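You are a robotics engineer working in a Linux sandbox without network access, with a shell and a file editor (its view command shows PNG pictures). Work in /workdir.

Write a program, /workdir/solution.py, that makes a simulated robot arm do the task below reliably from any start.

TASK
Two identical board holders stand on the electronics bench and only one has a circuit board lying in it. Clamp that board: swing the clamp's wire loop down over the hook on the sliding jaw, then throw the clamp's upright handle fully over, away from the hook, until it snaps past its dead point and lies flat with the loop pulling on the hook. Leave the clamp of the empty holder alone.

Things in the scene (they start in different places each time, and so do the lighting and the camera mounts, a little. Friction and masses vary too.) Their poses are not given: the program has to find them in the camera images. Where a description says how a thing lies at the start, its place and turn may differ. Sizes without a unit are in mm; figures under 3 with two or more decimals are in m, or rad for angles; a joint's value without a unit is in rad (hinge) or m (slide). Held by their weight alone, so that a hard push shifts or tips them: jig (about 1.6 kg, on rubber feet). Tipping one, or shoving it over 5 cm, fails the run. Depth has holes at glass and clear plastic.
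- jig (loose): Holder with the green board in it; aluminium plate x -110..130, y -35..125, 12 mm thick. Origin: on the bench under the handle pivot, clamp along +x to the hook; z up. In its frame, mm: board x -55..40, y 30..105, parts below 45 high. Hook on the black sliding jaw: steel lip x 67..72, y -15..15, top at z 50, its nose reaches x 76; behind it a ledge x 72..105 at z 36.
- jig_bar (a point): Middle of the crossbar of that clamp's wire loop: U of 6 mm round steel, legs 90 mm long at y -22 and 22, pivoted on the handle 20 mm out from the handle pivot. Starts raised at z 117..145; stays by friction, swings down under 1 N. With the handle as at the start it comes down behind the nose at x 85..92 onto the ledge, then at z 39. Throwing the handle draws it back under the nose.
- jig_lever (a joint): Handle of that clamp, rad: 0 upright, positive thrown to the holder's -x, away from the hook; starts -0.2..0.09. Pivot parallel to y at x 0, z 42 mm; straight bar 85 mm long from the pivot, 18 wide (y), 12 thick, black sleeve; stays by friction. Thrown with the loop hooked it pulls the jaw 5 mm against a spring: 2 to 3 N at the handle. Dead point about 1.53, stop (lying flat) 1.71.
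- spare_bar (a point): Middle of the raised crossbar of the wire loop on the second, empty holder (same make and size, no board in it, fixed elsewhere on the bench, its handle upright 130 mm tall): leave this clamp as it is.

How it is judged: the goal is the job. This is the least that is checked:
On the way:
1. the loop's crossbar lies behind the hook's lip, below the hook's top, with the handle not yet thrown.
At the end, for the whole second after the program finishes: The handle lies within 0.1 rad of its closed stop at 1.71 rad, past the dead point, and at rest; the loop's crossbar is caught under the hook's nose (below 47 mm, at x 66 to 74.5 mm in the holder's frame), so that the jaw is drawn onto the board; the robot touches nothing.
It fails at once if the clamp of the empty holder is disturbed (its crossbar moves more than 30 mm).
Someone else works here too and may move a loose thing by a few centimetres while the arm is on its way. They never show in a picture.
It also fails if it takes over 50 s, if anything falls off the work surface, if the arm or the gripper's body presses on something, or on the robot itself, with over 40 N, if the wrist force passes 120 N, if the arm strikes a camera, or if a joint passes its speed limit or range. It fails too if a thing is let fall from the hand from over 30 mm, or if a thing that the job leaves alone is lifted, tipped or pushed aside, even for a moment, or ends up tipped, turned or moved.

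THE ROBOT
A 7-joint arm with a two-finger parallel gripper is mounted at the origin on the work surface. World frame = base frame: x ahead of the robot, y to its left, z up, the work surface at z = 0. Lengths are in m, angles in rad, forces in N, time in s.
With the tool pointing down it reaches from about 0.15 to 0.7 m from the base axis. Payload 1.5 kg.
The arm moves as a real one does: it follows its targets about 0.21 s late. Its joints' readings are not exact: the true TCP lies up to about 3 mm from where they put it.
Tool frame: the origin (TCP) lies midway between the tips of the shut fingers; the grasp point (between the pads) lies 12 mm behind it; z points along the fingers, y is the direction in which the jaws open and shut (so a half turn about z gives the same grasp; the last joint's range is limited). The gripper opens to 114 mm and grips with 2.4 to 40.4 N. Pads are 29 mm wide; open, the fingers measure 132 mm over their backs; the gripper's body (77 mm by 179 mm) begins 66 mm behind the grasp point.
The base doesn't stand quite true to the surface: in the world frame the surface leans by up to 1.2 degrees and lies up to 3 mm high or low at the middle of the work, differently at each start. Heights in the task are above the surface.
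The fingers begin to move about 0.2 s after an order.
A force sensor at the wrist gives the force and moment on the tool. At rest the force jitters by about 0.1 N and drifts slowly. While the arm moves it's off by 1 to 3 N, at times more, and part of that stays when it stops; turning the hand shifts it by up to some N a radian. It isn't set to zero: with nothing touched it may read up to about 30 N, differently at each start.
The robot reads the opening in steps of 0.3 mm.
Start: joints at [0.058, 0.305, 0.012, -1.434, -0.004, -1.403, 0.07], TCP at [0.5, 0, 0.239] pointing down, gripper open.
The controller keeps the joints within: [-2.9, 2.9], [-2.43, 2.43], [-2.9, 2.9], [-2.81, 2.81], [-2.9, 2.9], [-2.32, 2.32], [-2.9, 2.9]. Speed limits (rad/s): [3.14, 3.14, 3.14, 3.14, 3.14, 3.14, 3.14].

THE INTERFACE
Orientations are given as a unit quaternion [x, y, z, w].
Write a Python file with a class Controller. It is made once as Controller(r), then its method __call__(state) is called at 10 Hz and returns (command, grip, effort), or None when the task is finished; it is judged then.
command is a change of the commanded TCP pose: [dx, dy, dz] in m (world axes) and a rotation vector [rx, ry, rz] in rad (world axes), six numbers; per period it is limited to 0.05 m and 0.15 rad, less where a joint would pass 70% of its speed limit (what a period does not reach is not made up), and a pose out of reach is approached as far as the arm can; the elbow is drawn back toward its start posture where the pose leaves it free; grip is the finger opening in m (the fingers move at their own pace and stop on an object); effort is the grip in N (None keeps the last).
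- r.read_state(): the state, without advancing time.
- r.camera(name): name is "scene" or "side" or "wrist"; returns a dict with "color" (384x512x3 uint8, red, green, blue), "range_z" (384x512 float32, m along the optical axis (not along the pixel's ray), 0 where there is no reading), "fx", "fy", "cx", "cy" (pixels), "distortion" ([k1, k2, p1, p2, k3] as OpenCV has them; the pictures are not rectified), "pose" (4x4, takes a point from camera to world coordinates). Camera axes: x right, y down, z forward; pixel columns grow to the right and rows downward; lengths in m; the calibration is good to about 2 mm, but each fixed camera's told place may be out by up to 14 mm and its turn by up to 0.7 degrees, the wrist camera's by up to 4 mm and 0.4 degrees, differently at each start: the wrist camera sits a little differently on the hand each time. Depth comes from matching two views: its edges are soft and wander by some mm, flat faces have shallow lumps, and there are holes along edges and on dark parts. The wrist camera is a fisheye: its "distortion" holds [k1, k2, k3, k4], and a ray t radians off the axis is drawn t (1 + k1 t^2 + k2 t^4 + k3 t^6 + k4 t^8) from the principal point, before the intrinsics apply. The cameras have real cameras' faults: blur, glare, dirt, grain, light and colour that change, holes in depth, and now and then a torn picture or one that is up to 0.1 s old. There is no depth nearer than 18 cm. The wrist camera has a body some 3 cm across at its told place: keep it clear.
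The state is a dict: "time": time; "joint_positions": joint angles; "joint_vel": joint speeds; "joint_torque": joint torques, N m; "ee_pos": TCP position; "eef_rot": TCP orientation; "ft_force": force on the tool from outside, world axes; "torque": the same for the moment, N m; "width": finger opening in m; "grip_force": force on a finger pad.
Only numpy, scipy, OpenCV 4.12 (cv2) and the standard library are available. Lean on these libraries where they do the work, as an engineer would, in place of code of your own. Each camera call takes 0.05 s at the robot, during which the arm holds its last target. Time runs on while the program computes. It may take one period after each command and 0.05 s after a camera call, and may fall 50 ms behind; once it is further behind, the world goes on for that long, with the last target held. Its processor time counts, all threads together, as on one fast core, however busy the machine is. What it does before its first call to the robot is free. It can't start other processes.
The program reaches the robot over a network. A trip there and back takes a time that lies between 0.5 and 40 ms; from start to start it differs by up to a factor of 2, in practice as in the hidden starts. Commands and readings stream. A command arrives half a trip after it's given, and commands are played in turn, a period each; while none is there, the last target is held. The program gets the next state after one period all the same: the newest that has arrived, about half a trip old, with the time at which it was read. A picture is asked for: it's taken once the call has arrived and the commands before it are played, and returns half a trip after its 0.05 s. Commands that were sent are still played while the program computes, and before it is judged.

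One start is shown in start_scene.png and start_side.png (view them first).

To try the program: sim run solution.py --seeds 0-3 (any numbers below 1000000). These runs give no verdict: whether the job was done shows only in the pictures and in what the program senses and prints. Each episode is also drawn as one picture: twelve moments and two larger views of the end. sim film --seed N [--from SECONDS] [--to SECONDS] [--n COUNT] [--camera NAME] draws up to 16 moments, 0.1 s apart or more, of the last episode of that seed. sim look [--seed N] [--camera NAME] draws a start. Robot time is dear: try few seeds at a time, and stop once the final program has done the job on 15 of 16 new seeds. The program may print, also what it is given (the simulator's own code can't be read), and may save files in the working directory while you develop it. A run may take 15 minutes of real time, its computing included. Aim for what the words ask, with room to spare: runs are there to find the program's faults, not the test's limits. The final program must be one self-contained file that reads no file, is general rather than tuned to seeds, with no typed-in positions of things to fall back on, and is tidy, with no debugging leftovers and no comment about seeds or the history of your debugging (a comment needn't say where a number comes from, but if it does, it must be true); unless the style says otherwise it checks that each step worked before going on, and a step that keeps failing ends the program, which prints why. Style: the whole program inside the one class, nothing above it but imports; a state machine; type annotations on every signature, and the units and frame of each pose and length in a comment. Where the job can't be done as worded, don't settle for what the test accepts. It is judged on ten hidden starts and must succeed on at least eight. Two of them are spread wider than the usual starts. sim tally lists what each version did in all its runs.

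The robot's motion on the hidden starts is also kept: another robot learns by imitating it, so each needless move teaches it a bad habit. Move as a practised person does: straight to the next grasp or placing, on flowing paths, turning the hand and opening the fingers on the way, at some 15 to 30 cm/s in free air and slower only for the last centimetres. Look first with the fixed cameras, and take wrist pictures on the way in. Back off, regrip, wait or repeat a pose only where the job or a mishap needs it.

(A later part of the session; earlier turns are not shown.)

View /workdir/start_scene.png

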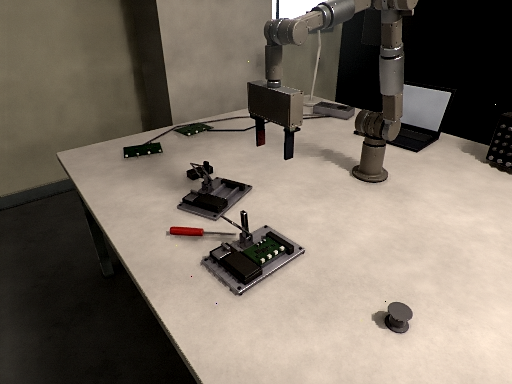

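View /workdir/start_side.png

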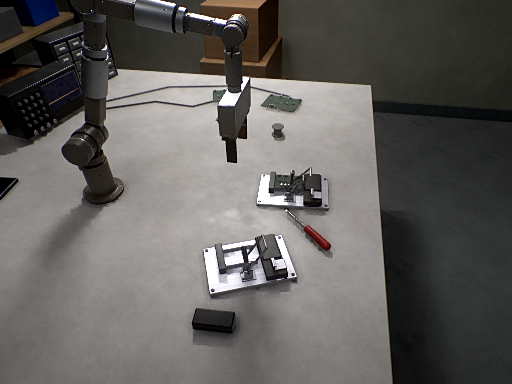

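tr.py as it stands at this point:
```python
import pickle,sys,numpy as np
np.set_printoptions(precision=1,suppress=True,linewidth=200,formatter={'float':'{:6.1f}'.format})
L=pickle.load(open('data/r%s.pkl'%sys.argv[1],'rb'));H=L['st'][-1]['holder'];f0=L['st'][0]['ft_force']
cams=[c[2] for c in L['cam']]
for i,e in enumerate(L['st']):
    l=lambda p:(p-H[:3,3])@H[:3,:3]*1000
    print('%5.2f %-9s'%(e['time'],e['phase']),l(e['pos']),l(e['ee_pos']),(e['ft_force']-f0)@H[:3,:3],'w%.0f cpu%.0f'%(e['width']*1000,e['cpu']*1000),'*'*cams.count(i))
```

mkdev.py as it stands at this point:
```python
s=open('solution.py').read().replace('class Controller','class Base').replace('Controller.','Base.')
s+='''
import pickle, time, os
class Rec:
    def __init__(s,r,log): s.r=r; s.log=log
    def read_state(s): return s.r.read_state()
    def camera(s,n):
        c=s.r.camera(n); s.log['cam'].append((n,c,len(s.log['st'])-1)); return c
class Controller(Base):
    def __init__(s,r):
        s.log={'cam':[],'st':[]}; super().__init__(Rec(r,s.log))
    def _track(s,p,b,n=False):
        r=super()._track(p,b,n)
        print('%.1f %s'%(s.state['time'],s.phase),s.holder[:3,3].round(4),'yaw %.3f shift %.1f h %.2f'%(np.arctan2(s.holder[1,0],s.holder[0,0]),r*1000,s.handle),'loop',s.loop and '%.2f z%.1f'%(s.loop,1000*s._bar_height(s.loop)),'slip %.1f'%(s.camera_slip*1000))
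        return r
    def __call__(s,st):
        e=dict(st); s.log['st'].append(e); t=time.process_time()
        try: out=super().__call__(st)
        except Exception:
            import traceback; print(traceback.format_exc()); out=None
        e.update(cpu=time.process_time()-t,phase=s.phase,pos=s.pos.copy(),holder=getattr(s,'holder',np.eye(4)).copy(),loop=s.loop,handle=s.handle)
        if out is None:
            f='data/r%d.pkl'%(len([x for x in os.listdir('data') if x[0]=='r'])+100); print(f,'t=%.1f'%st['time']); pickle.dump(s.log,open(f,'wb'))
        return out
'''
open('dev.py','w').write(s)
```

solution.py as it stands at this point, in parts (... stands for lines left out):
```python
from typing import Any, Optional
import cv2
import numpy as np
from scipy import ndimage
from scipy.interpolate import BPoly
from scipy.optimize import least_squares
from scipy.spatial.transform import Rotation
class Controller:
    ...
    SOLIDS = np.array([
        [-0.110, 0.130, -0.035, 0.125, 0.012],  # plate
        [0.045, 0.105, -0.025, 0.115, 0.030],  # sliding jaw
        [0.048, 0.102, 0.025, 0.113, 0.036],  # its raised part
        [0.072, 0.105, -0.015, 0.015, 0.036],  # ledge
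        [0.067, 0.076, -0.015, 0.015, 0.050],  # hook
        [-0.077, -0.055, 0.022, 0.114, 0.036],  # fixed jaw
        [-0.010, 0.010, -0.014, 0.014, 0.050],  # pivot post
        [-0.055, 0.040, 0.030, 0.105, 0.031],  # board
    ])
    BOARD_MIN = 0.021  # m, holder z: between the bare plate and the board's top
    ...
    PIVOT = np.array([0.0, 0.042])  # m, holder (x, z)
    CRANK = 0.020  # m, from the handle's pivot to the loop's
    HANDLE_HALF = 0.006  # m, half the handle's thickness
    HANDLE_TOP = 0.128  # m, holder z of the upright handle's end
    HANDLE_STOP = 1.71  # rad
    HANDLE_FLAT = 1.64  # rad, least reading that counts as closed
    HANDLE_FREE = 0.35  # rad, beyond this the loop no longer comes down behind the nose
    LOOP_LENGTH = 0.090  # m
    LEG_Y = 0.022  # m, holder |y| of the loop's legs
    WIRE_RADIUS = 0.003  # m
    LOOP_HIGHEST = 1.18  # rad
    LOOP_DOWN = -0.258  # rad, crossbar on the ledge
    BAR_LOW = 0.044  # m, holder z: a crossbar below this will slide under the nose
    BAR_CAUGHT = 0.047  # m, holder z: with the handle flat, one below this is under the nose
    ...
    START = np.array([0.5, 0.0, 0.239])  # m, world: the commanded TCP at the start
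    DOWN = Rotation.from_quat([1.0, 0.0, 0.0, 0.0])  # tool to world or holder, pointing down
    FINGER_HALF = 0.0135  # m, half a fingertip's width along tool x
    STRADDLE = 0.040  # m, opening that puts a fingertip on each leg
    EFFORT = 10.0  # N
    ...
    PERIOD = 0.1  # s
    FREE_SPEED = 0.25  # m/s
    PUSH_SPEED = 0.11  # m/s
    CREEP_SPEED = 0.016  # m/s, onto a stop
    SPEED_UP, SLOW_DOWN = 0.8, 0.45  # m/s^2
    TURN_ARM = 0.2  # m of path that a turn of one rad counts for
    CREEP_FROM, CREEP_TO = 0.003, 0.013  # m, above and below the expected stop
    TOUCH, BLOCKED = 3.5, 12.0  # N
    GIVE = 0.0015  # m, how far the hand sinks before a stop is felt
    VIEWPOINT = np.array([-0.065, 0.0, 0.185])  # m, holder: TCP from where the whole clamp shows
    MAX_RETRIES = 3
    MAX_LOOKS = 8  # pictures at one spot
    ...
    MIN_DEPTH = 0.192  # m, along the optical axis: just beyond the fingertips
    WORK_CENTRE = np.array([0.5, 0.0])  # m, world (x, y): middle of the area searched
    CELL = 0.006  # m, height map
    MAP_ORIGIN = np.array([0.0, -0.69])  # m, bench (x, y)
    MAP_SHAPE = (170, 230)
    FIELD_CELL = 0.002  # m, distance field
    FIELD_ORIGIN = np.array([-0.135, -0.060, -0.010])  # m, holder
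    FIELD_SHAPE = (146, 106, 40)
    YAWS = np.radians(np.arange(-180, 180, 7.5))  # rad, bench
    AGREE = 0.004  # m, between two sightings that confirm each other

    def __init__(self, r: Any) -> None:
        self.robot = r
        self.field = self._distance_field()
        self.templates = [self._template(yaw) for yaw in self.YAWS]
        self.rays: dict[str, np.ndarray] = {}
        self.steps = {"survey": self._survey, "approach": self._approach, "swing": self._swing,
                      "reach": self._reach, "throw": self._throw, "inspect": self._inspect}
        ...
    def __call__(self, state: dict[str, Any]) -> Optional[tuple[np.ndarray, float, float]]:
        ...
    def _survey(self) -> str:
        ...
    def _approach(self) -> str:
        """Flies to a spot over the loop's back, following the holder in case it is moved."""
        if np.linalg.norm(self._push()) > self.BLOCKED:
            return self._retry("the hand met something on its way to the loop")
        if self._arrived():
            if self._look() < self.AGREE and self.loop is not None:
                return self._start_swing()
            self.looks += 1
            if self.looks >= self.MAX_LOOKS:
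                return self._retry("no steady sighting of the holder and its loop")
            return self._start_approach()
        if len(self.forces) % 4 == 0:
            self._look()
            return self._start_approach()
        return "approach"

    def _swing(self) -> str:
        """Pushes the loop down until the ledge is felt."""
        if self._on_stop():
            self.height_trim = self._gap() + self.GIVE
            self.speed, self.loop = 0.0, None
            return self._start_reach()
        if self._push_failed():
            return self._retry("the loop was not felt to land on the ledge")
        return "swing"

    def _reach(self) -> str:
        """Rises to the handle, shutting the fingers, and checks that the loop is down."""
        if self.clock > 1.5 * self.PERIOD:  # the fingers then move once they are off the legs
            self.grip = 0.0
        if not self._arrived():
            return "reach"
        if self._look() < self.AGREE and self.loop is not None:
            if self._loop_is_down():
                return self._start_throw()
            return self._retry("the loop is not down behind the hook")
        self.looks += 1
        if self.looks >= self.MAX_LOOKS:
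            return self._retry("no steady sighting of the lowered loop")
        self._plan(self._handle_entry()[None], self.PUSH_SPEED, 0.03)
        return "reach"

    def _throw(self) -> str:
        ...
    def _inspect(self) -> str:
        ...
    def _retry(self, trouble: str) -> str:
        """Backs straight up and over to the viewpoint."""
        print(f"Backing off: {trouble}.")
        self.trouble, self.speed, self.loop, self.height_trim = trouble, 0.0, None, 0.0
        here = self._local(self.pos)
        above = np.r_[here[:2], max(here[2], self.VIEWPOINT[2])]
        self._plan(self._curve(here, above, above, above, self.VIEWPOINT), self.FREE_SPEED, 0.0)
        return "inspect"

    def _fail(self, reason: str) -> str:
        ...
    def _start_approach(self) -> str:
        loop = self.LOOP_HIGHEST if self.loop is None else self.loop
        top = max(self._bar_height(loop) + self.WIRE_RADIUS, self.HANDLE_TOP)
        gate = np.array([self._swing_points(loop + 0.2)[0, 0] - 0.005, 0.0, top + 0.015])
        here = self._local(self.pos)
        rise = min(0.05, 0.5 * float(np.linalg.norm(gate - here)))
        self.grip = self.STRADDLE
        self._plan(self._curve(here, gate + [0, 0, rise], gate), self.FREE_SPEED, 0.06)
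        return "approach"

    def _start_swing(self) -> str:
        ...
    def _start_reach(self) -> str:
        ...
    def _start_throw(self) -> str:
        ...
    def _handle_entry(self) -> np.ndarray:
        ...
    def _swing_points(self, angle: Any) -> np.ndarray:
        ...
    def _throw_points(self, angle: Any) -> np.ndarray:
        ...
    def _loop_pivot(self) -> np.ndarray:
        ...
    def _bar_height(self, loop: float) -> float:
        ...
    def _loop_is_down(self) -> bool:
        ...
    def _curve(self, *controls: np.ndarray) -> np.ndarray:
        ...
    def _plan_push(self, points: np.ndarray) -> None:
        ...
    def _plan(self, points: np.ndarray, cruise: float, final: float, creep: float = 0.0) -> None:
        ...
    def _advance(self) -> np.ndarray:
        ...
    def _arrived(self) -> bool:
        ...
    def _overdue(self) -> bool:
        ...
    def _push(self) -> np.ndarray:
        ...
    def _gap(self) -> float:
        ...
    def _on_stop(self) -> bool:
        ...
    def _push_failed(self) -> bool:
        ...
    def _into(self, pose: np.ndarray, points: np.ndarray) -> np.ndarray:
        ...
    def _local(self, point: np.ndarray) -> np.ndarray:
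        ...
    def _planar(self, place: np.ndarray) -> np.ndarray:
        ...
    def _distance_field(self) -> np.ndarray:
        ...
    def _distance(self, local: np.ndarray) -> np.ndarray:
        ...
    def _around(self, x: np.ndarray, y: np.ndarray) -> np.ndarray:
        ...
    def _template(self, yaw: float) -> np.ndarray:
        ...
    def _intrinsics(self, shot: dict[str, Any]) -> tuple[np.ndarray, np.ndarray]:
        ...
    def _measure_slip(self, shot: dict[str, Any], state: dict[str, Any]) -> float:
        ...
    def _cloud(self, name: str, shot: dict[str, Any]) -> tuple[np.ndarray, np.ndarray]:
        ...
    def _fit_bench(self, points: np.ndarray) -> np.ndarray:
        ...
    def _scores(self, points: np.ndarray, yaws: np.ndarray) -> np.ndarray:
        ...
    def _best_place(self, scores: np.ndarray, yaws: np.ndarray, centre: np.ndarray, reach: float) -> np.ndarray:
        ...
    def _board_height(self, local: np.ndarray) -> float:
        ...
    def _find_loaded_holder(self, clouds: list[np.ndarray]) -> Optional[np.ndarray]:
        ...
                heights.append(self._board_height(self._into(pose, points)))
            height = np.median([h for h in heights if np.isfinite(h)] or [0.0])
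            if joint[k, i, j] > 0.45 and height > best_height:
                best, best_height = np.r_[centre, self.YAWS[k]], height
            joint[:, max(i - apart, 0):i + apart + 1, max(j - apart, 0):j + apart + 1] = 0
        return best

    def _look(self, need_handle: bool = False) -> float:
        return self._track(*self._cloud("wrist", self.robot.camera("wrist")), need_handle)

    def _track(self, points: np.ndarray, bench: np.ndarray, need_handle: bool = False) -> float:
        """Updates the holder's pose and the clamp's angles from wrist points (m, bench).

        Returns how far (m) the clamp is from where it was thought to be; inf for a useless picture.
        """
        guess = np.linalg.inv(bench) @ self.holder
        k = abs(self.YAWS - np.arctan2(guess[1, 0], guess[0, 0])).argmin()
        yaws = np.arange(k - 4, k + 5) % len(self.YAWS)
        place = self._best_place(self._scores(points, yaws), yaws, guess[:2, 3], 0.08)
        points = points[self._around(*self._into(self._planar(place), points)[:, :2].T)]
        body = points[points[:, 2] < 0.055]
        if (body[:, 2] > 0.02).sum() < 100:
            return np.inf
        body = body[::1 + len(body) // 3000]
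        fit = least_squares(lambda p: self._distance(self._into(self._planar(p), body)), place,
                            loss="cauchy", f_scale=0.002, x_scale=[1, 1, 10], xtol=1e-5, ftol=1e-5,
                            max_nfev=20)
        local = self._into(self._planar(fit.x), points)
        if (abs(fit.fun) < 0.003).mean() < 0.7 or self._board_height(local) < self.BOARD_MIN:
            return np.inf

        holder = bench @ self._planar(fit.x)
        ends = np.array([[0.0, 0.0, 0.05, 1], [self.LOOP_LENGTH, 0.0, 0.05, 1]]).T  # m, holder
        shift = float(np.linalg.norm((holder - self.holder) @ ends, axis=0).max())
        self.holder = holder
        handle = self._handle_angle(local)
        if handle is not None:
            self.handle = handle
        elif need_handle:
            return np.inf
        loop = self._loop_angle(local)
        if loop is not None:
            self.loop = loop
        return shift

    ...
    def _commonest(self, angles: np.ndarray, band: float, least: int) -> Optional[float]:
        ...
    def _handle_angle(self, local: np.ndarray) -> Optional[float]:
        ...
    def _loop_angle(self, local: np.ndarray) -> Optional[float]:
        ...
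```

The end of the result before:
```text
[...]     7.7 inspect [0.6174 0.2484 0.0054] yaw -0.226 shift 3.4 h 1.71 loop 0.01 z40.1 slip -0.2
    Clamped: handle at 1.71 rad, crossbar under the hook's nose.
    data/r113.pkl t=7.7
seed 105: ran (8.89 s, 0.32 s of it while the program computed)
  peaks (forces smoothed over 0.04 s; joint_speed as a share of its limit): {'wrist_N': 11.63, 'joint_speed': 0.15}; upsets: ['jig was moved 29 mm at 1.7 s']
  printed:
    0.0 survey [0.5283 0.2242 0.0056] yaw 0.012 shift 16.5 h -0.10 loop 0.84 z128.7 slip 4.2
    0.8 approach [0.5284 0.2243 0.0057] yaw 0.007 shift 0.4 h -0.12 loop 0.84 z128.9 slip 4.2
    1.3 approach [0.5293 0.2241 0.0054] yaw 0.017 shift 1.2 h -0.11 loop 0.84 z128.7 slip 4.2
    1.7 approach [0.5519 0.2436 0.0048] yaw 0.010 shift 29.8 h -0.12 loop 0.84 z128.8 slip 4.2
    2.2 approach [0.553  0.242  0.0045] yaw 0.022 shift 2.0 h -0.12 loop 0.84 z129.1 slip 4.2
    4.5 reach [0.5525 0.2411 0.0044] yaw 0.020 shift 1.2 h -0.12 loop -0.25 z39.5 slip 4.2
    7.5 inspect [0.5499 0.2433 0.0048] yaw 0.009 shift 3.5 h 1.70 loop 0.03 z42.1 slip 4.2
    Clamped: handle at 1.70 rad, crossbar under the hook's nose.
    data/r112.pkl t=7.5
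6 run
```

```bash
cd /workdir; python3 - <<'E'
import pickle,numpy as np
for n,t in((110,1.1),(111,1.9),(112,1.7)):
    S=pickle.load(open('data/r%d.pkl'%n,'rb'))['st'];T=[e['time'] for e in S];H=S[0]['holder']
    p=np.array([np.interp(t,T,[e['ee_pos'][k] for e in S]) for k in range(3)]);l=(p-H[:3,3])@H[:3,:3]
    print(n,t,l.round(3),np.linalg.norm(l).round(3),'gate look at',[e['time'] for e in S if e['phase']=='swing'][0])
E
inj(){ cp dev.py inj.py; cat >> inj.py <<E
    def $1(s):
        if not getattr(s,'hit',0):
            s.hit=1; s.holder=s.holder.copy(); s.holder[:3,3]+=s.holder[:3,:3]@np.array($2)
        return super().$1()
E
echo "== $1 $2"; sim run inj.py --seeds $3-$3 ; }
inj _start_swing "[-.012,.025,0]" 100; inj _start_swing "[-.03,0,0]" 101;inj _start_swing "[0,.011,0]" 104
```

```text
110 1.1 [-0.007 -0.116  0.23 ] 0.257 gate look at 1.8917
111 1.9 [0.057 0.126 0.211] 0.252 gate look at 2.675
112 1.7 [ 0.006 -0.056  0.2  ] 0.208 gate look at 2.1917
== _start_swing [-.012,.025,0]
seed 100: ran (9.27 s, 0.34 s of it while the program computed)
  peaks (forces smoothed over 0.04 s; joint_speed as a share of its limit): {'wrist_N': 47.69, 'joint_speed': 0.26}
  printed:
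    0.0 survey [0.5425 0.0739 0.0015] yaw -0.275 shift 12.1 h -0.13 loop 0.88 z131.0 slip 0.2
    0.8 approach [0.5425 0.0739 0.0014] yaw -0.274 shift 0.1 h -0.14 loop 0.88 z131.1 slip 0.2
    1.3 approach [0.5423 0.0739 0.0013] yaw -0.276 shift 0.2 h -0.15 loop 0.87 z130.7 slip 0.2
    1.5 approach [0.5423 0.0735 0.0013] yaw -0.268 shift 0.4 h -0.15 loop 0.88 z130.9 slip 0.2
    Backing off: the loop was not felt to land on the ledge.
    3.6 inspect [0.5431 0.0749 0.0016] yaw -0.274 shift 27.1 h -0.33 loop -0.24 z39.6 slip 0.2
    4.8 reach [0.5429 0.0737 0.0012] yaw -0.266 shift 1.3 h -0.33 loop -0.24 z39.8 slip 0.2
    7.9 inspect [0.5401 0.0745 0.0016] yaw -0.282 shift 3.2 h 1.71 loop 0.02 z41.0 slip 0.2
    Clamped: handle at 1.71 rad, crossbar under the hook's nose.
    data/r114.pkl t=7.9
seed 100 drawn, picture: /workdir/pics/film_27_100.png
1 run
== _start_swing [-.03,0,0]
seed 101: ran (12.47 s, 0.33 s of it while the program computed)
  peaks (forces smoothed over 0.04 s; joint_speed as a share of its limit): {'wrist_N': 17.96, 'joint_speed': 0.23}
  printed:
    0.0 survey [ 0.5306 -0.0609  0.0021] yaw 0.066 shift 17.9 h -0.16 loop 0.85 z129.6 slip 1.0
    0.8 approach [ 0.531  -0.061   0.0022] yaw 0.062 shift 0.6 h -0.13 loop 0.86 z129.9 slip 1.0
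    1.3 approach [ 0.5298 -0.0632  0.0019] yaw 0.064 shift 2.6 h -0.15 loop 0.86 z129.9 slip 1.0
    1.4 approach [ 0.53   -0.0633  0.0019] yaw 0.065 shift 0.2 h -0.15 loop 0.86 z129.7 slip 1.0
    3.5 reach [ 0.5305 -0.0647  0.0017] yaw 0.077 shift 30.5 h -0.15 loop -0.25 z39.8 slip 1.0
    3.9 reach [ 0.5345 -0.066   0.0019] yaw 0.096 shift 4.2 h -0.15 loop -0.22 z42.4 slip 1.0
    4.0 reach [ 0.5345 -0.066   0.0019] yaw 0.096 shift inf h -0.15 loop -0.22 z42.4 slip 1.0
    4.2 reach [ 0.5345 -0.066   0.0019] yaw 0.096 shift inf h -0.15 loop -0.22 z42.4 slip 1.0
    4.4 reach [ 0.5345 -0.066   0.0019] yaw 0.096 shift inf h -0.15 loop -0.22 z42.4 slip 1.0
    4.5 reach [ 0.5345 -0.066   0.0019] yaw 0.096 shift inf h -0.15 loop -0.22 z42.4 slip 1.0
    4.7 reach [ 0.5345 -0.066   0.0019] yaw 0.096 shift inf h -0.15 loop -0.22 z42.4 slip 1.0
    4.8 reach [ 0.5345 -0.066   0.0019] yaw 0.096 shift inf h -0.15 loop -0.22 z42.4 slip 1.0
    Backing off: no steady sighting of the lowered loop.
    6.2 inspect [ 0.4271 -0.122   0.0006] yaw 0.116 shift 121.1 h 0.06 loop 0.26 z85.5 slip 1.0
    Backing off: the hand met something on its way to the loop.
    7.6 inspect [ 0.4347 -0.0994  0.0008] yaw -0.054 shift 23.9 h 0.68 loop -0.21 z39.1 slip 1.0
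    8.4 reach [ 0.4341 -0.0998  0.0005] yaw -0.052 shift 0.8 h 0.68 loop -0.20 z39.5 slip 1.0
    11.1 inspect [ 0.4316 -0.099   0.0005] yaw -0.057 shift 2.7 h 1.71 loop 0.01 z40.4 slip 1.0
    Clamped: handle at 1.71 rad, crossbar under the hook's nose.
    data/r115.pkl t=11.1
seed 101 drawn, picture: /workdir/pics/film_28_101.png
1 run
== _start_swing [0,.011,0]
seed 104: ran (9.3 s, 0.38 s of it while the program computed)
  peaks (forces smoothed over 0.04 s; joint_speed as a share of its limit): {'wrist_N': 7.07, 'joint_speed': 0.19}
  printed:
    0.0 survey [0.6209 0.2461 0.0062] yaw -0.217 shift 19.5 h 0.05 loop 0.94 z134.6 slip -0.2
    0.9 approach [0.6195 0.2464 0.006 ] yaw -0.221 shift 1.4 h 0.04 loop 0.92 z133.3 slip -0.2
    1.3 approach [0.6202 0.2466 0.0061] yaw -0.221 shift 0.7 h 0.04 loop 0.92 z133.5 slip -0.2
    1.8 approach [0.6204 0.2469 0.0058] yaw -0.220 shift 0.6 h 0.02 loop 0.93 z134.0 slip -0.2
    2.2 approach [0.6212 0.2465 0.0055] yaw -0.216 shift 1.0 h 0.03 loop 0.93 z134.3 slip -0.2
    4.8 reach [0.62   0.2459 0.0048] yaw -0.216 shift 11.9 h 0.03 loop -0.25 z39.5 slip -0.2
    5.1 reach [0.6201 0.2463 0.005 ] yaw -0.216 shift 0.5 h 0.03 loop -0.25 z39.7 slip -0.2
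    7.9 inspect [0.6174 0.2489 0.0055] yaw -0.232 shift 3.7 h 1.71 loop 0.01 z40.3 slip -0.2
    Clamped: handle at 1.71 rad, crossbar under the hook's nose.
    data/r116.pkl t=7.9
seed 104 drawn, picture: /workdir/pics/film_29_104.png
1 run
```

```bash
cd /workdir; python3 tr.py 115 | sed -n '26,52p'
```

```bash
cd /workdir; python3 - <<'E'
s=open('solution.py').read()
def rep(a,b):
    global s
    assert s.count(a)==1,a
    s=s.replace(a,b)
rep("""confirm each other
""","""confirm each other
    MOVED = 0.012  # m, across the bench: more than this between sightings is no misreading
""")
rep("""until the ledge is felt.\"\"\"
""","""until the ledge is felt.\"\"\"
        if len(self.forces) == 4:  # the lagging fingers are now meeting the loop: a last look
            planned_for = self.holder
            self._look()
            if self._moved_from(planned_for):
                return self._retry("the holder was moved as the hand reached it")
            self.holder = planned_for
""")
rep("""        if self._look() < self.AGREE and self.loop is not None:
            if self._loop_is_down():""","""        planned_for = self.holder
        shift = self._look()
        if self._moved_from(planned_for):
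            return self._retry("the holder was moved on the way to the handle")
        if shift < self.AGREE and self.loop is not None:
            if self._loop_is_down():""")
rep("""        \"\"\"Backs straight up and over to the viewpoint.\"\"\"
""","""        \"\"\"Lets go of anything caught and backs straight up and over to the viewpoint.\"\"\"
""")
rep("""        here = self._local(self.pos)
        above =""","""        self.grip = self.state["width"] + 0.006
        here = self._local(self.pos)
        above =""")
rep("""    def _track(self""",'''    def _moved_from(self, pose: np.ndarray) -> bool:
        """The holder now lies well away from this earlier pose of it."""
        return bool(np.linalg.norm(self.holder[:2, 3] - pose[:2, 3]) > self.MOVED)

    def _track(self''')
rep("""    def _look(self, need_handle: bool = False) -> float:
""","""    def _look(self, need_handle: bool = False) -> float:
        \"\"\"Takes a wrist picture and tracks the holder in it; returns the shift (m) as _track does.\"\"\"
""")
rep("self.FREE_SPEED, 0.06)","self.FREE_SPEED, 0.05)")
open('solution.py','w').write(s)
E
python3 mkdev.py
inj(){ cp dev.py inj.py; cat >> inj.py <<E
    def $1(s):
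        if not getattr(s,'hit',0):
            s.hit=1; s.holder=s.holder.copy(); s.holder[:3,3]+=s.holder[:3,:3]@np.array($2)
        return super().$1()
E
echo "== $1 $2"; sim run inj.py --seeds $3-$3 ; }
inj _start_swing "[-.03,0,0]" 101; inj _start_swing "[.01,-.024,0]" 104
```

```text
 3.20 reach     [ 132.6   45.7   82.9] [ 137.4   46.2   53.6] [  -0.1    0.3    9.1] w40 cpu0 
 3.30 reach     [ 125.2   44.8   97.9] [ 137.3   46.3   54.3] [   1.9   -0.4    1.1] w40 cpu1 
 3.40 reach     [ 118.4   44.0  105.1] [ 129.0   45.7   61.0] [  -1.3   -0.3   -1.2] w40 cpu0 
 3.50 reach     [ 129.4   45.0  105.0] [ 129.7   45.5   76.1] [   1.7   -0.7   -1.5] w34 cpu39 *
 3.67 reach     [ 140.0   46.0  104.9] [ 123.4   45.3   97.1] [  -1.1    0.2   -8.7] w18 cpu0 
 3.77 reach     [ 147.1   46.7  104.9] [ 121.9   45.5   98.0] [  -1.1    0.7  -12.3] w18 cpu0 
 3.87 reach     [ 152.4   46.8  104.9] [ 123.5   46.7  100.9] [  -4.3   -0.1  -11.6] w18 cpu40 *
 4.03 reach     [ 152.6   46.8  104.9] [ 141.8   45.0  103.7] [   0.1   -0.2  -13.7] w18 cpu46 *
 4.19 reach     [ 152.6   46.8  104.9] [ 147.4   45.5  104.1] [  -1.5   -0.5  -12.5] w18 cpu44 *
 4.36 reach     [ 152.6   46.8  104.9] [ 150.6   45.8  104.1] [  -1.6   -0.7  -12.8] w18 cpu49 *
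 4.53 reach     [ 152.6   46.8  104.9] [ 151.8   46.5  104.3] [  -1.9   -0.4  -12.5] w18 cpu46 *
 4.68 reach     [ 152.6   46.8  104.9] [ 151.9   46.5  104.3] [  -2.1   -0.5  -12.5] w18 cpu46 *
 4.85 inspect   [ 152.6   46.8  108.9] [ 152.1   46.6  104.4] [  -2.1   -0.5  -12.5] w18 cpu43 *
 5.02 inspect   [ 152.6   46.8  120.9] [ 152.4   46.7  104.4] [  -2.1   -0.6  -12.8] w18 cpu0 
 5.12 inspect   [ 152.6   46.7  140.9] [ 152.7   47.1  105.0] [  -1.5   -0.3  -13.6] w18 cpu0 
 5.22 inspect   [ 151.6   46.6  165.8] [ 153.5   48.4  107.5] [  -1.7    0.2  -16.3] w19 cpu0 
 5.32 inspect   [ 136.8   44.3  182.8] [ 153.0   50.6  117.8] [  -0.4    1.0  -16.2] w19 cpu0 
 5.42 inspect   [ 112.2   40.5  184.5] [ 154.0   51.5  136.2] [   1.3    0.2  -16.3] w20 cpu0 
 5.52 inspect   [  88.7   36.9  184.7] [ 149.9   49.1  156.3] [   1.4   -0.7  -16.1] w21 cpu0 
 5.62 inspect   [  69.4   33.9  184.7] [ 139.6   45.7  172.8] [   1.6    0.3  -13.9] w21 cpu0 
 5.72 inspect   [  54.6   31.6  184.7] [ 120.1   41.6  180.7] [   1.3    1.3  -14.2] w21 cpu0 
 5.82 inspect   [  44.2   30.0  184.7] [  98.8   38.1  183.3] [   0.4    0.7  -16.0] w21 cpu0 
 5.92 inspect   [  38.3   29.1  184.7] [  79.3   34.3  184.8] [  -1.3   -0.5  -14.1] w21 cpu0 
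 6.02 inspect   [  36.7   28.8  184.7] [  61.8   32.3  185.2] [  -2.9    0.1  -14.3] w21 cpu0 
 6.12 inspect   [  36.7   28.8  184.7] [  51.2   30.3  185.4] [  -2.4   -0.7  -14.2] w21 cpu0 
 6.22 approach  [  37.2   25.0  183.7] [  44.4   29.4  185.1] [  -1.9    0.1  -15.4] w21 cpu51 *
 6.38 approach  [  38.8   13.8  179.8] [  40.9   28.7  184.3] [  -0.6    0.3  -16.0] w21 cpu0
```

```text
== _start_swing [-.03,0,0]
seed 101: ran (10.55 s, 0.33 s of it while the program computed)
  peaks (forces smoothed over 0.04 s; joint_speed as a share of its limit): {'wrist_N': 12.64, 'joint_speed': 0.15}
  printed:
    0.0 survey [ 0.5306 -0.0609  0.0021] yaw 0.066 shift 17.9 h -0.16 loop 0.85 z129.6 slip 1.0
    0.8 approach [ 0.531  -0.061   0.0022] yaw 0.062 shift 0.6 h -0.13 loop 0.86 z129.9 slip 1.0
    1.3 approach [ 0.5297 -0.0632  0.0019] yaw 0.064 shift 2.6 h -0.15 loop 0.86 z129.8 slip 1.0
    1.4 approach [ 0.5299 -0.063   0.0019] yaw 0.063 shift 0.3 h -0.15 loop 0.86 z129.8 slip 1.0
    1.8 swing [ 0.5298 -0.0626  0.0019] yaw 0.059 shift 30.0 h -0.15 loop 0.86 z130.0 slip 1.0
    Backing off: the holder was moved as the hand reached it.
    2.9 inspect [ 0.5294 -0.0618  0.0021] yaw 0.066 shift 1.6 h -0.12 loop 0.85 z129.2 slip 1.0
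    3.2 approach [ 0.5295 -0.0622  0.0021] yaw 0.066 shift 0.5 h -0.14 loop 0.85 z129.6 slip 1.0
    3.7 approach [ 0.53   -0.0638  0.0019] yaw 0.064 shift 1.8 h -0.14 loop 0.86 z129.9 slip 1.0
    4.1 swing [ 0.5301 -0.0634  0.0019] yaw 0.068 shift 0.7 h -0.15 loop 0.87 z130.4 slip 1.0
    6.2 reach [ 0.5302 -0.0646  0.0017] yaw 0.069 shift 0.8 h -0.15 loop -0.25 z39.7 slip 1.0
    9.2 inspect [ 0.5275 -0.0638  0.0019] yaw 0.054 shift 2.8 h 1.70 loop 0.01 z40.6 slip 1.0
    Clamped: handle at 1.70 rad, crossbar under the hook's nose.
    data/r117.pkl t=9.2
seed 101 drawn, picture: /workdir/pics/film_30_101.png
1 run
== _start_swing [.01,-.024,0]
seed 104: ran (11.45 s, 0.38 s of it while the program computed)
  peaks (forces smoothed over 0.04 s; joint_speed as a share of its limit): {'wrist_N': 9.06, 'joint_speed': 0.19}
  printed:
    0.0 survey [0.6209 0.2461 0.0062] yaw -0.217 shift 19.5 h 0.05 loop 0.94 z134.6 slip -0.2
    0.9 approach [0.6195 0.2464 0.006 ] yaw -0.221 shift 1.4 h 0.04 loop 0.92 z133.3 slip -0.2
    1.3 approach [0.6202 0.2466 0.0061] yaw -0.221 shift 0.7 h 0.04 loop 0.92 z133.5 slip -0.2
    1.8 approach [0.6204 0.2469 0.0058] yaw -0.220 shift 0.6 h 0.02 loop 0.93 z134.0 slip -0.2
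    2.2 approach [0.6212 0.2467 0.0054] yaw -0.214 shift 1.0 h 0.03 loop 0.93 z134.0 slip -0.2
    2.6 swing [0.621  0.2462 0.0053] yaw -0.207 shift 26.1 h 0.03 loop 0.94 z134.6 slip -0.2
    Backing off: the holder was moved as the hand reached it.
    3.8 inspect [0.6217 0.2473 0.0058] yaw -0.216 shift 1.4 h 0.04 loop 0.94 z134.5 slip -0.2
    4.1 approach [0.6207 0.2475 0.0058] yaw -0.220 shift 1.1 h 0.03 loop 0.93 z134.1 slip -0.2
    4.6 approach [0.6214 0.2467 0.0055] yaw -0.206 shift 1.1 h 0.03 loop 0.93 z134.1 slip -0.2
    5.0 swing [0.6199 0.2461 0.0054] yaw -0.219 shift 2.4 h 0.01 loop 0.93 z134.3 slip -0.2
    7.2 reach [0.6199 0.2458 0.0048] yaw -0.217 shift 2.7 h 0.01 loop -0.25 z39.6 slip -0.2
    10.1 inspect [0.6173 0.2483 0.0055] yaw -0.227 shift 3.6 h 1.71 loop 0.01 z40.1 slip -0.2
    Clamped: handle at 1.71 rad, crossbar under the hook's nose.
    data/r118.pkl t=10.1
seed 104 drawn, picture: /workdir/pics/film_31_104.png
1 run
```

```bash
cd /workdir; sim run solution.py --seeds 2000-2007
```

```text
seed 2000: ran (8.76 s, 0.35 s of it while the program computed)
  peaks (forces smoothed over 0.04 s; joint_speed as a share of its limit): {'wrist_N': 14.29, 'joint_speed': 0.16}; upsets: ['jig was moved 18 mm at 1.0 s']
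  printed:
    Clamped: handle at 1.71 rad, crossbar under the hook's nose.
seed 2001: ran (8.62 s, 0.35 s of it while the program computed)
  peaks (forces smoothed over 0.04 s; joint_speed as a share of its limit): {'wrist_N': 10.93, 'joint_speed': 0.27}
  printed:
    Clamped: handle at 1.71 rad, crossbar under the hook's nose.
seed 2002: ran (8.88 s, 0.35 s of it while the program computed)
  peaks (forces smoothed over 0.04 s; joint_speed as a share of its limit): {'wrist_N': 8.88, 'joint_speed': 0.15}
  printed:
    Clamped: handle at 1.70 rad, crossbar under the hook's nose.
seed 2003: ran (8.77 s, 0.34 s of it while the program computed)
  peaks (forces smoothed over 0.04 s; joint_speed as a share of its limit): {'wrist_N': 11.59, 'joint_speed': 0.24}
  printed:
    Clamped: handle at 1.71 rad, crossbar under the hook's nose.
seed 2004: ran (9.11 s, 0.34 s of it while the program computed)
  peaks (forces smoothed over 0.04 s; joint_speed as a share of its limit): {'wrist_N': 9.51, 'joint_speed': 0.18}; upsets: ['jig was moved 35 mm at 1.7 s']
  printed:
    Clamped: handle at 1.71 rad, crossbar under the hook's nose.
seed 2005: ran (9.3 s, 0.34 s of it while the program computed)
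  peaks (forces smoothed over 0.04 s; joint_speed as a share of its limit): {'wrist_N': 10.51, 'joint_speed': 0.15}; upsets: ['jig was moved 27 mm at 1.9 s']
  printed:
    Clamped: handle at 1.71 rad, crossbar under the hook's nose.
seed 2006: ran (9.36 s, 0.35 s of it while the program computed)
  peaks (forces smoothed over 0.04 s; joint_speed as a share of its limit): {'wrist_N': 8.51, 'joint_speed': 0.18}; upsets: ['jig was moved 24 mm at 1.5 s']
  printed:
    Clamped: handle at 1.71 rad, crossbar under the hook's nose.
seed 2007: ran (8.52 s, 0.32 s of it while the program computed)
  peaks (forces smoothed over 0.04 s; joint_speed as a share of its limit): {'wrist_N': 9.47, 'joint_speed': 0.18}; upsets: ['jig was moved 34 mm at 1.0 s']
  printed:
    Clamped: handle at 1.71 rad, crossbar under the hook's nose.
seed 2000 drawn, picture: /workdir/pics/film_39_2000.png
seed 2001 drawn, picture: /workdir/pics/film_39_2001.png
seed 2002 drawn, picture: /workdir/pics/film_39_2002.png
seed 2003 drawn, picture: /workdir/pics/film_39_2003.png
seed 2004 drawn, picture: /workdir/pics/film_39_2004.png
seed 2005 drawn, picture: /workdir/pics/film_39_2005.png
seed 2006 drawn, picture: /workdir/pics/film_39_2006.png
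seed 2007 drawn, picture: /workdir/pics/film_39_2007.png
8 run
```

```bash
cd /workdir; sim run solution.py --seeds 2008-2015 | grep -v drawn; python3 -c "
import cv2,glob
ims=[]
for s in range(2000,2016):
    a=cv2.imread(glob.glob('pics/film_*_%d.png'%s)[0])
    w=cv2.resize(a[775:945,215:365],None,fx=2.4,fy=2.4,interpolation=cv2.INTER_CUBIC);w=(255*(w/w.max())**.7).astype('uint8')
    cv2.putText(w,str(s),(5,20),0,.7,(0,0,255),2)
    ims.append((w,a[760:1100,780:1160]))
for k,n in((0,'z.png'),(1,'z2.png')): cv2.imwrite(n,cv2.vconcat([cv2.hconcat([x[k] for x in ims[i:i+4]]) for i in range(0,16,4)]))
"
```

View /workdir/z.png

View /workdir/z2.png

```text
seed 2008: ran (8.8 s, 0.36 s of it while the program computed)
  peaks (forces smoothed over 0.04 s; joint_speed as a share of its limit): {'wrist_N': 15.24, 'joint_speed': 0.16}
  printed:
    Clamped: handle at 1.71 rad, crossbar under the hook's nose.
seed 2009: ran (9.16 s, 0.35 s of it while the program computed)
  peaks (forces smoothed over 0.04 s; joint_speed as a share of its limit): {'wrist_N': 10.81, 'joint_speed': 0.17}; upsets: ['jig was moved 31 mm at 1.5 s']
  printed:
    Clamped: handle at 1.71 rad, crossbar under the hook's nose.
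seed 2010: ran (8.67 s, 0.37 s of it while the program computed)
  peaks (forces smoothed over 0.04 s; joint_speed as a share of its limit): {'wrist_N': 10.03, 'joint_speed': 0.17}
  printed:
    Clamped: handle at 1.70 rad, crossbar under the hook's nose.
seed 2011: ran (8.97 s, 0.35 s of it while the program computed)
  peaks (forces smoothed over 0.04 s; joint_speed as a share of its limit): {'wrist_N': 11.17, 'joint_speed': 0.15}; upsets: ['jig was moved 30 mm at 1.5 s']
  printed:
    Clamped: handle at 1.71 rad, crossbar under the hook's nose.
seed 2012: ran (8.6 s, 0.33 s of it while the program computed)
  peaks (forces smoothed over 0.04 s; joint_speed as a share of its limit): {'wrist_N': 10.32, 'joint_speed': 0.17}
  printed:
    Clamped: handle at 1.71 rad, crossbar under the hook's nose.
seed 2013: ran (8.76 s, 0.34 s of it while the program computed)
  peaks (forces smoothed over 0.04 s; joint_speed as a share of its limit): {'wrist_N': 10.39, 'joint_speed': 0.2}; upsets: ['jig was moved 24 mm at 1.4 s']
  printed:
    Clamped: handle at 1.70 rad, crossbar under the hook's nose.
seed 2014: ran (8.35 s, 0.33 s of it while the program computed)
  peaks (forces smoothed over 0.04 s; joint_speed as a share of its limit): {'wrist_N': 11.78, 'joint_speed': 0.15}; upsets: ['jig was moved 28 mm at 1.2 s']
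  printed:
    Clamped: handle at 1.70 rad, crossbar under the hook's nose.
seed 2015: ran (9.04 s, 0.33 s of it while the program computed)
  peaks (forces smoothed over 0.04 s; joint_speed as a share of its limit): {'wrist_N': 10.89, 'joint_speed': 0.23}; upsets: ['jig was moved 31 mm at 1.3 s']
  printed:
    Clamped: handle at 1.71 rad, crossbar under the hook's nose.
8 run
```

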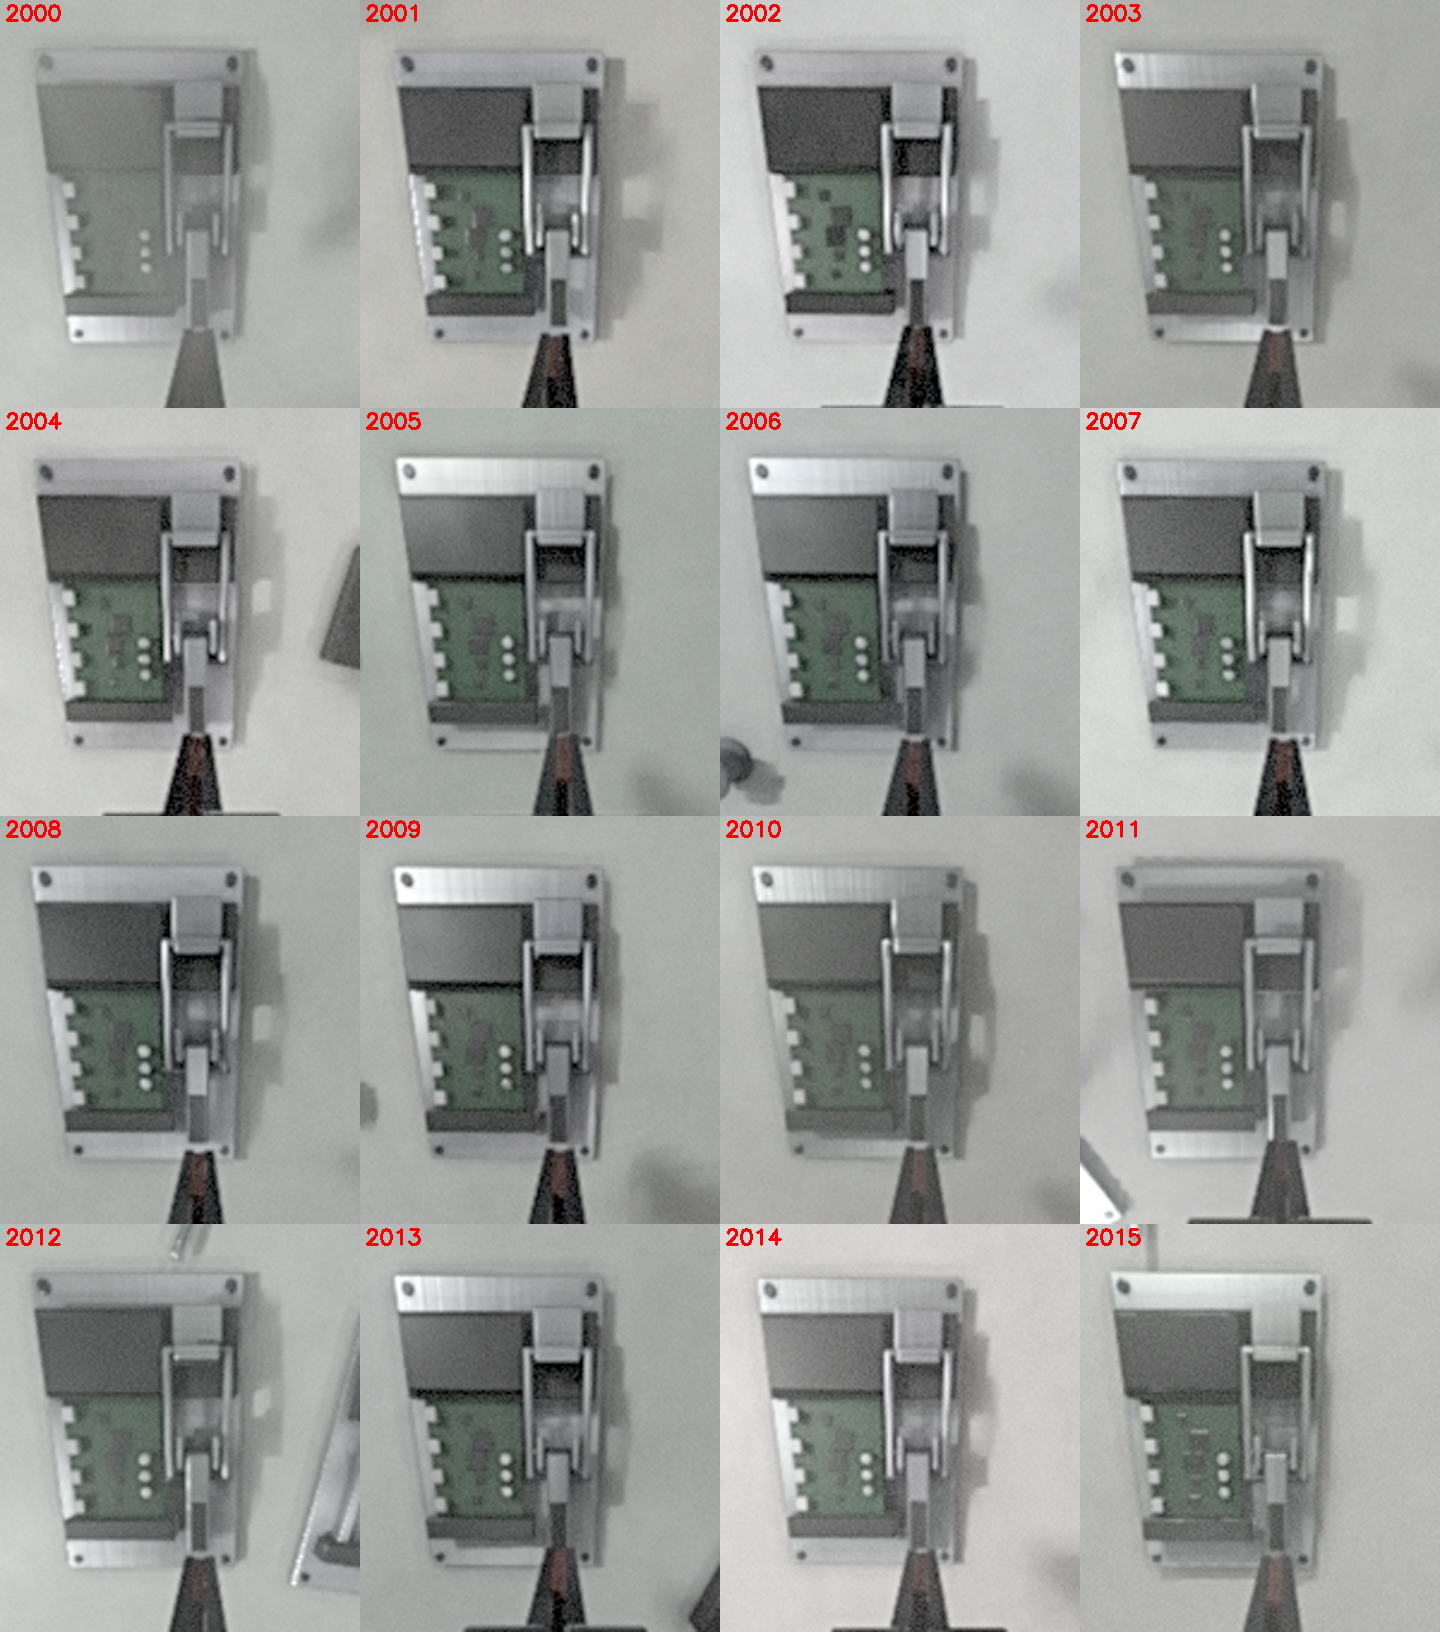

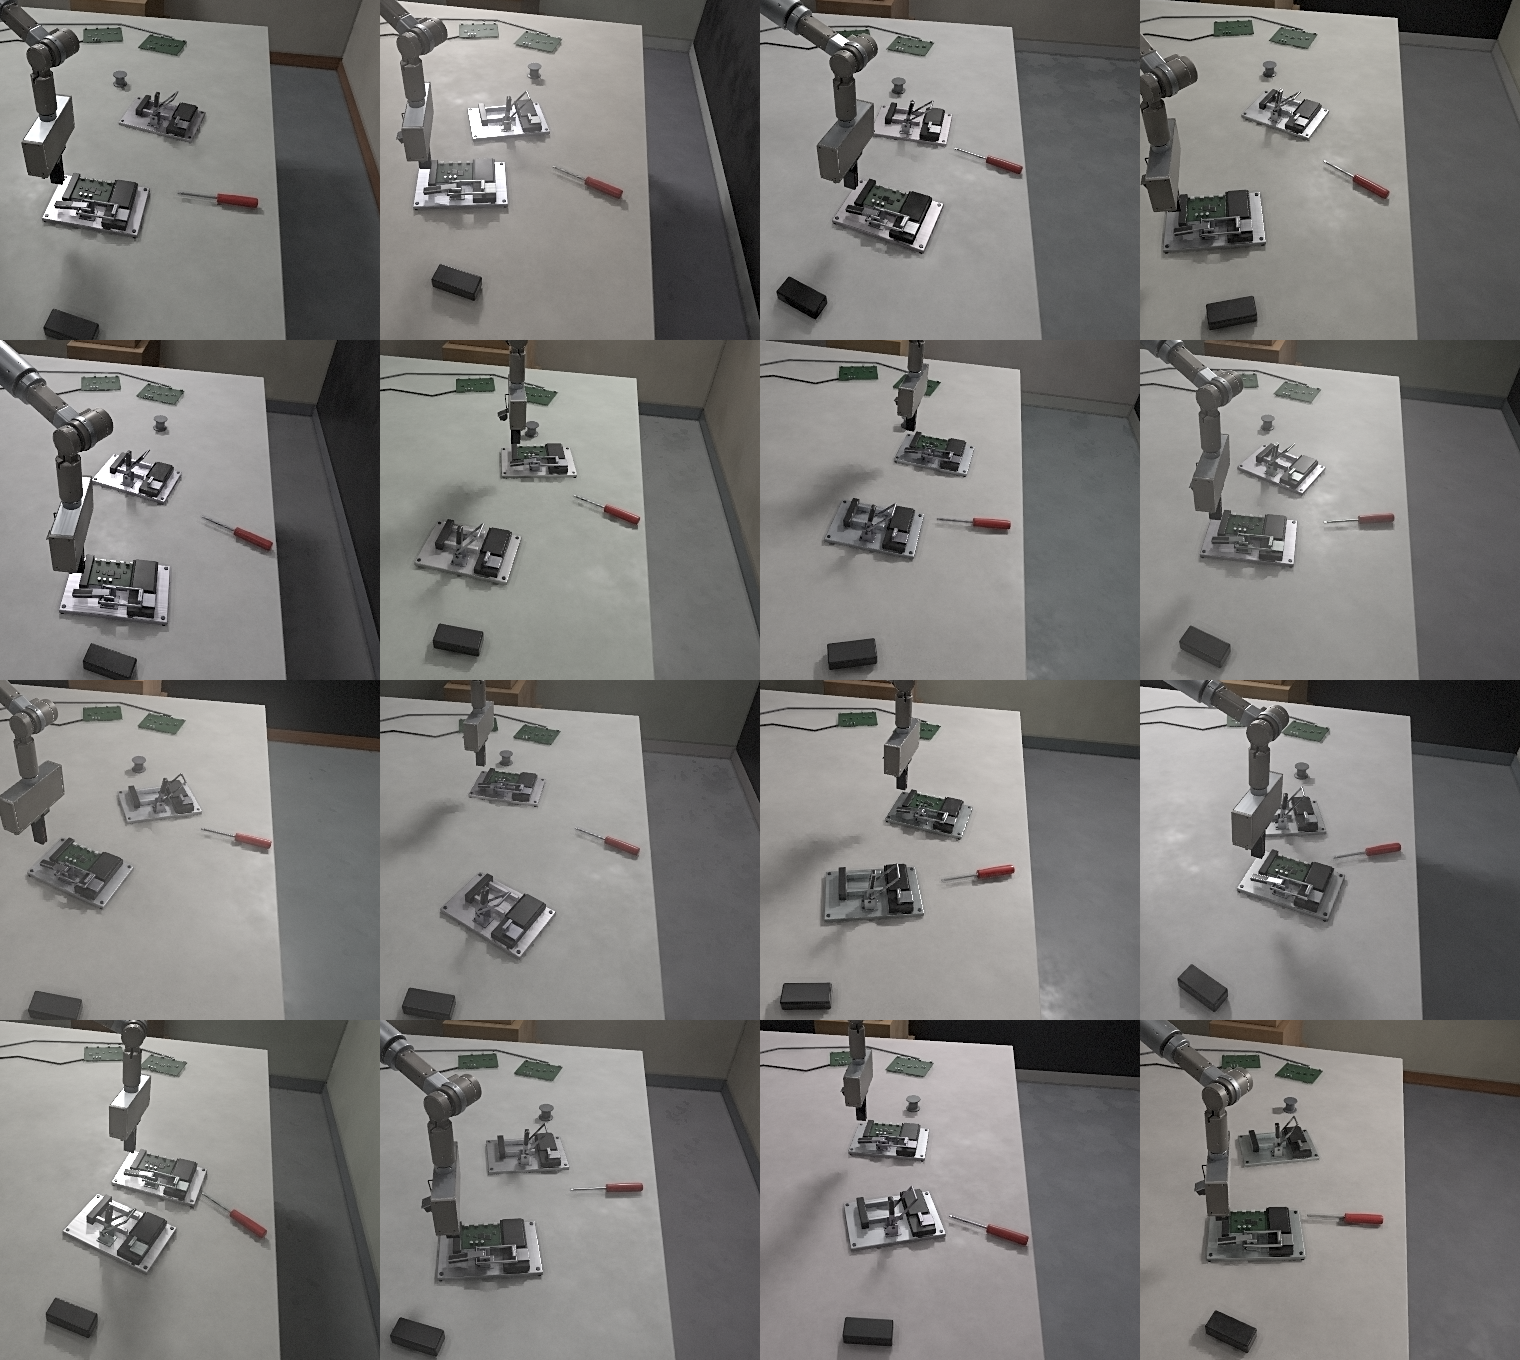

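```bash
cd /workdir; sim tally solution.py; grep -n "print\|seed\|open(" solution.py; python3 - <<'E'
import ast
t=ast.parse(open('solution.py').read())
print([type(n).__name__ for n in t.body])
print('unannotated:',[f.name for f in ast.walk(t) if isinstance(f,ast.FunctionDef) and (f.returns is None or any(a.annotation is None for a in f.args.args[1:]))])
E
mkdir -p scratch; mv cal.py dev.py grab.py inj.py lib.py mkdev.py model.py off.py tr.py wv.py z.png z2.png side.png wrist.png data scratch/; ls
```

```text
versions 1-3: 13 runs
version 4, dev.py: 3 runs, on seeds 2-3,5; peak wrist force 14 N, highest fall 0 mm, largest shift of a thing to be left alone 0 mm
version 5, inj.py: 1 runs, on seeds 6; peak wrist force 14 N, highest fall 0 mm, largest shift of a thing to be left alone 0 mm
version 6, inj.py: 1 runs, on seeds 7; peak wrist force 10 N, highest fall 0 mm, largest shift of a thing to be left alone 0 mm
version 7, inj.py: 1 runs, on seeds 8; peak wrist force 20 N, highest fall 0 mm, largest shift of a thing to be left alone 0 mm
version 8, inj.py: 1 runs, on seeds 9; peak wrist force 9 N, highest fall 0 mm, largest shift of a thing to be left alone 0 mm
version 9, dev.py: 6 runs, on seeds 100-105; peak wrist force 12 N, highest fall 0 mm, largest shift of a thing to be left alone 0 mm
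version 10, inj.py: 1 runs, on seeds 100; peak wrist force 48 N, highest fall 0 mm, largest shift of a thing to be left alone 0 mm
version 11, inj.py: 1 runs, on seeds 101; peak wrist force 18 N, highest fall 41 mm, largest shift of a thing to be left alone 0 mm
version 12, inj.py: 1 runs, on seeds 104; peak wrist force 7 N, highest fall 0 mm, largest shift of a thing to be left alone 0 mm
version 13, inj.py: 1 runs, on seeds 101; peak wrist force 13 N, highest fall 0 mm, largest shift of a thing to be left alone 0 mm
version 14, inj.py: 1 runs, on seeds 104; peak wrist force 9 N, highest fall 0 mm, largest shift of a thing to be left alone 0 mm
version 15, solution.py as it stands: 16 runs, on seeds 2000-2015; peak wrist force 15 N, highest fall 0 mm, largest shift of a thing to be left alone 0 mm
222:            print(f"Clamped: handle at {self.handle:.2f} rad, crossbar under the hook's nose.")
235:        print(f"Backing off: {trouble}.")
244:        print(f"Giving up: {reason}.")
['ImportFrom', 'Import', 'Import', 'ImportFrom', 'ImportFrom', 'ImportFrom', 'ImportFrom', 'ClassDef']
unannotated: []
pics
scratch
solution.py
start_scene.png
start_side.png
```

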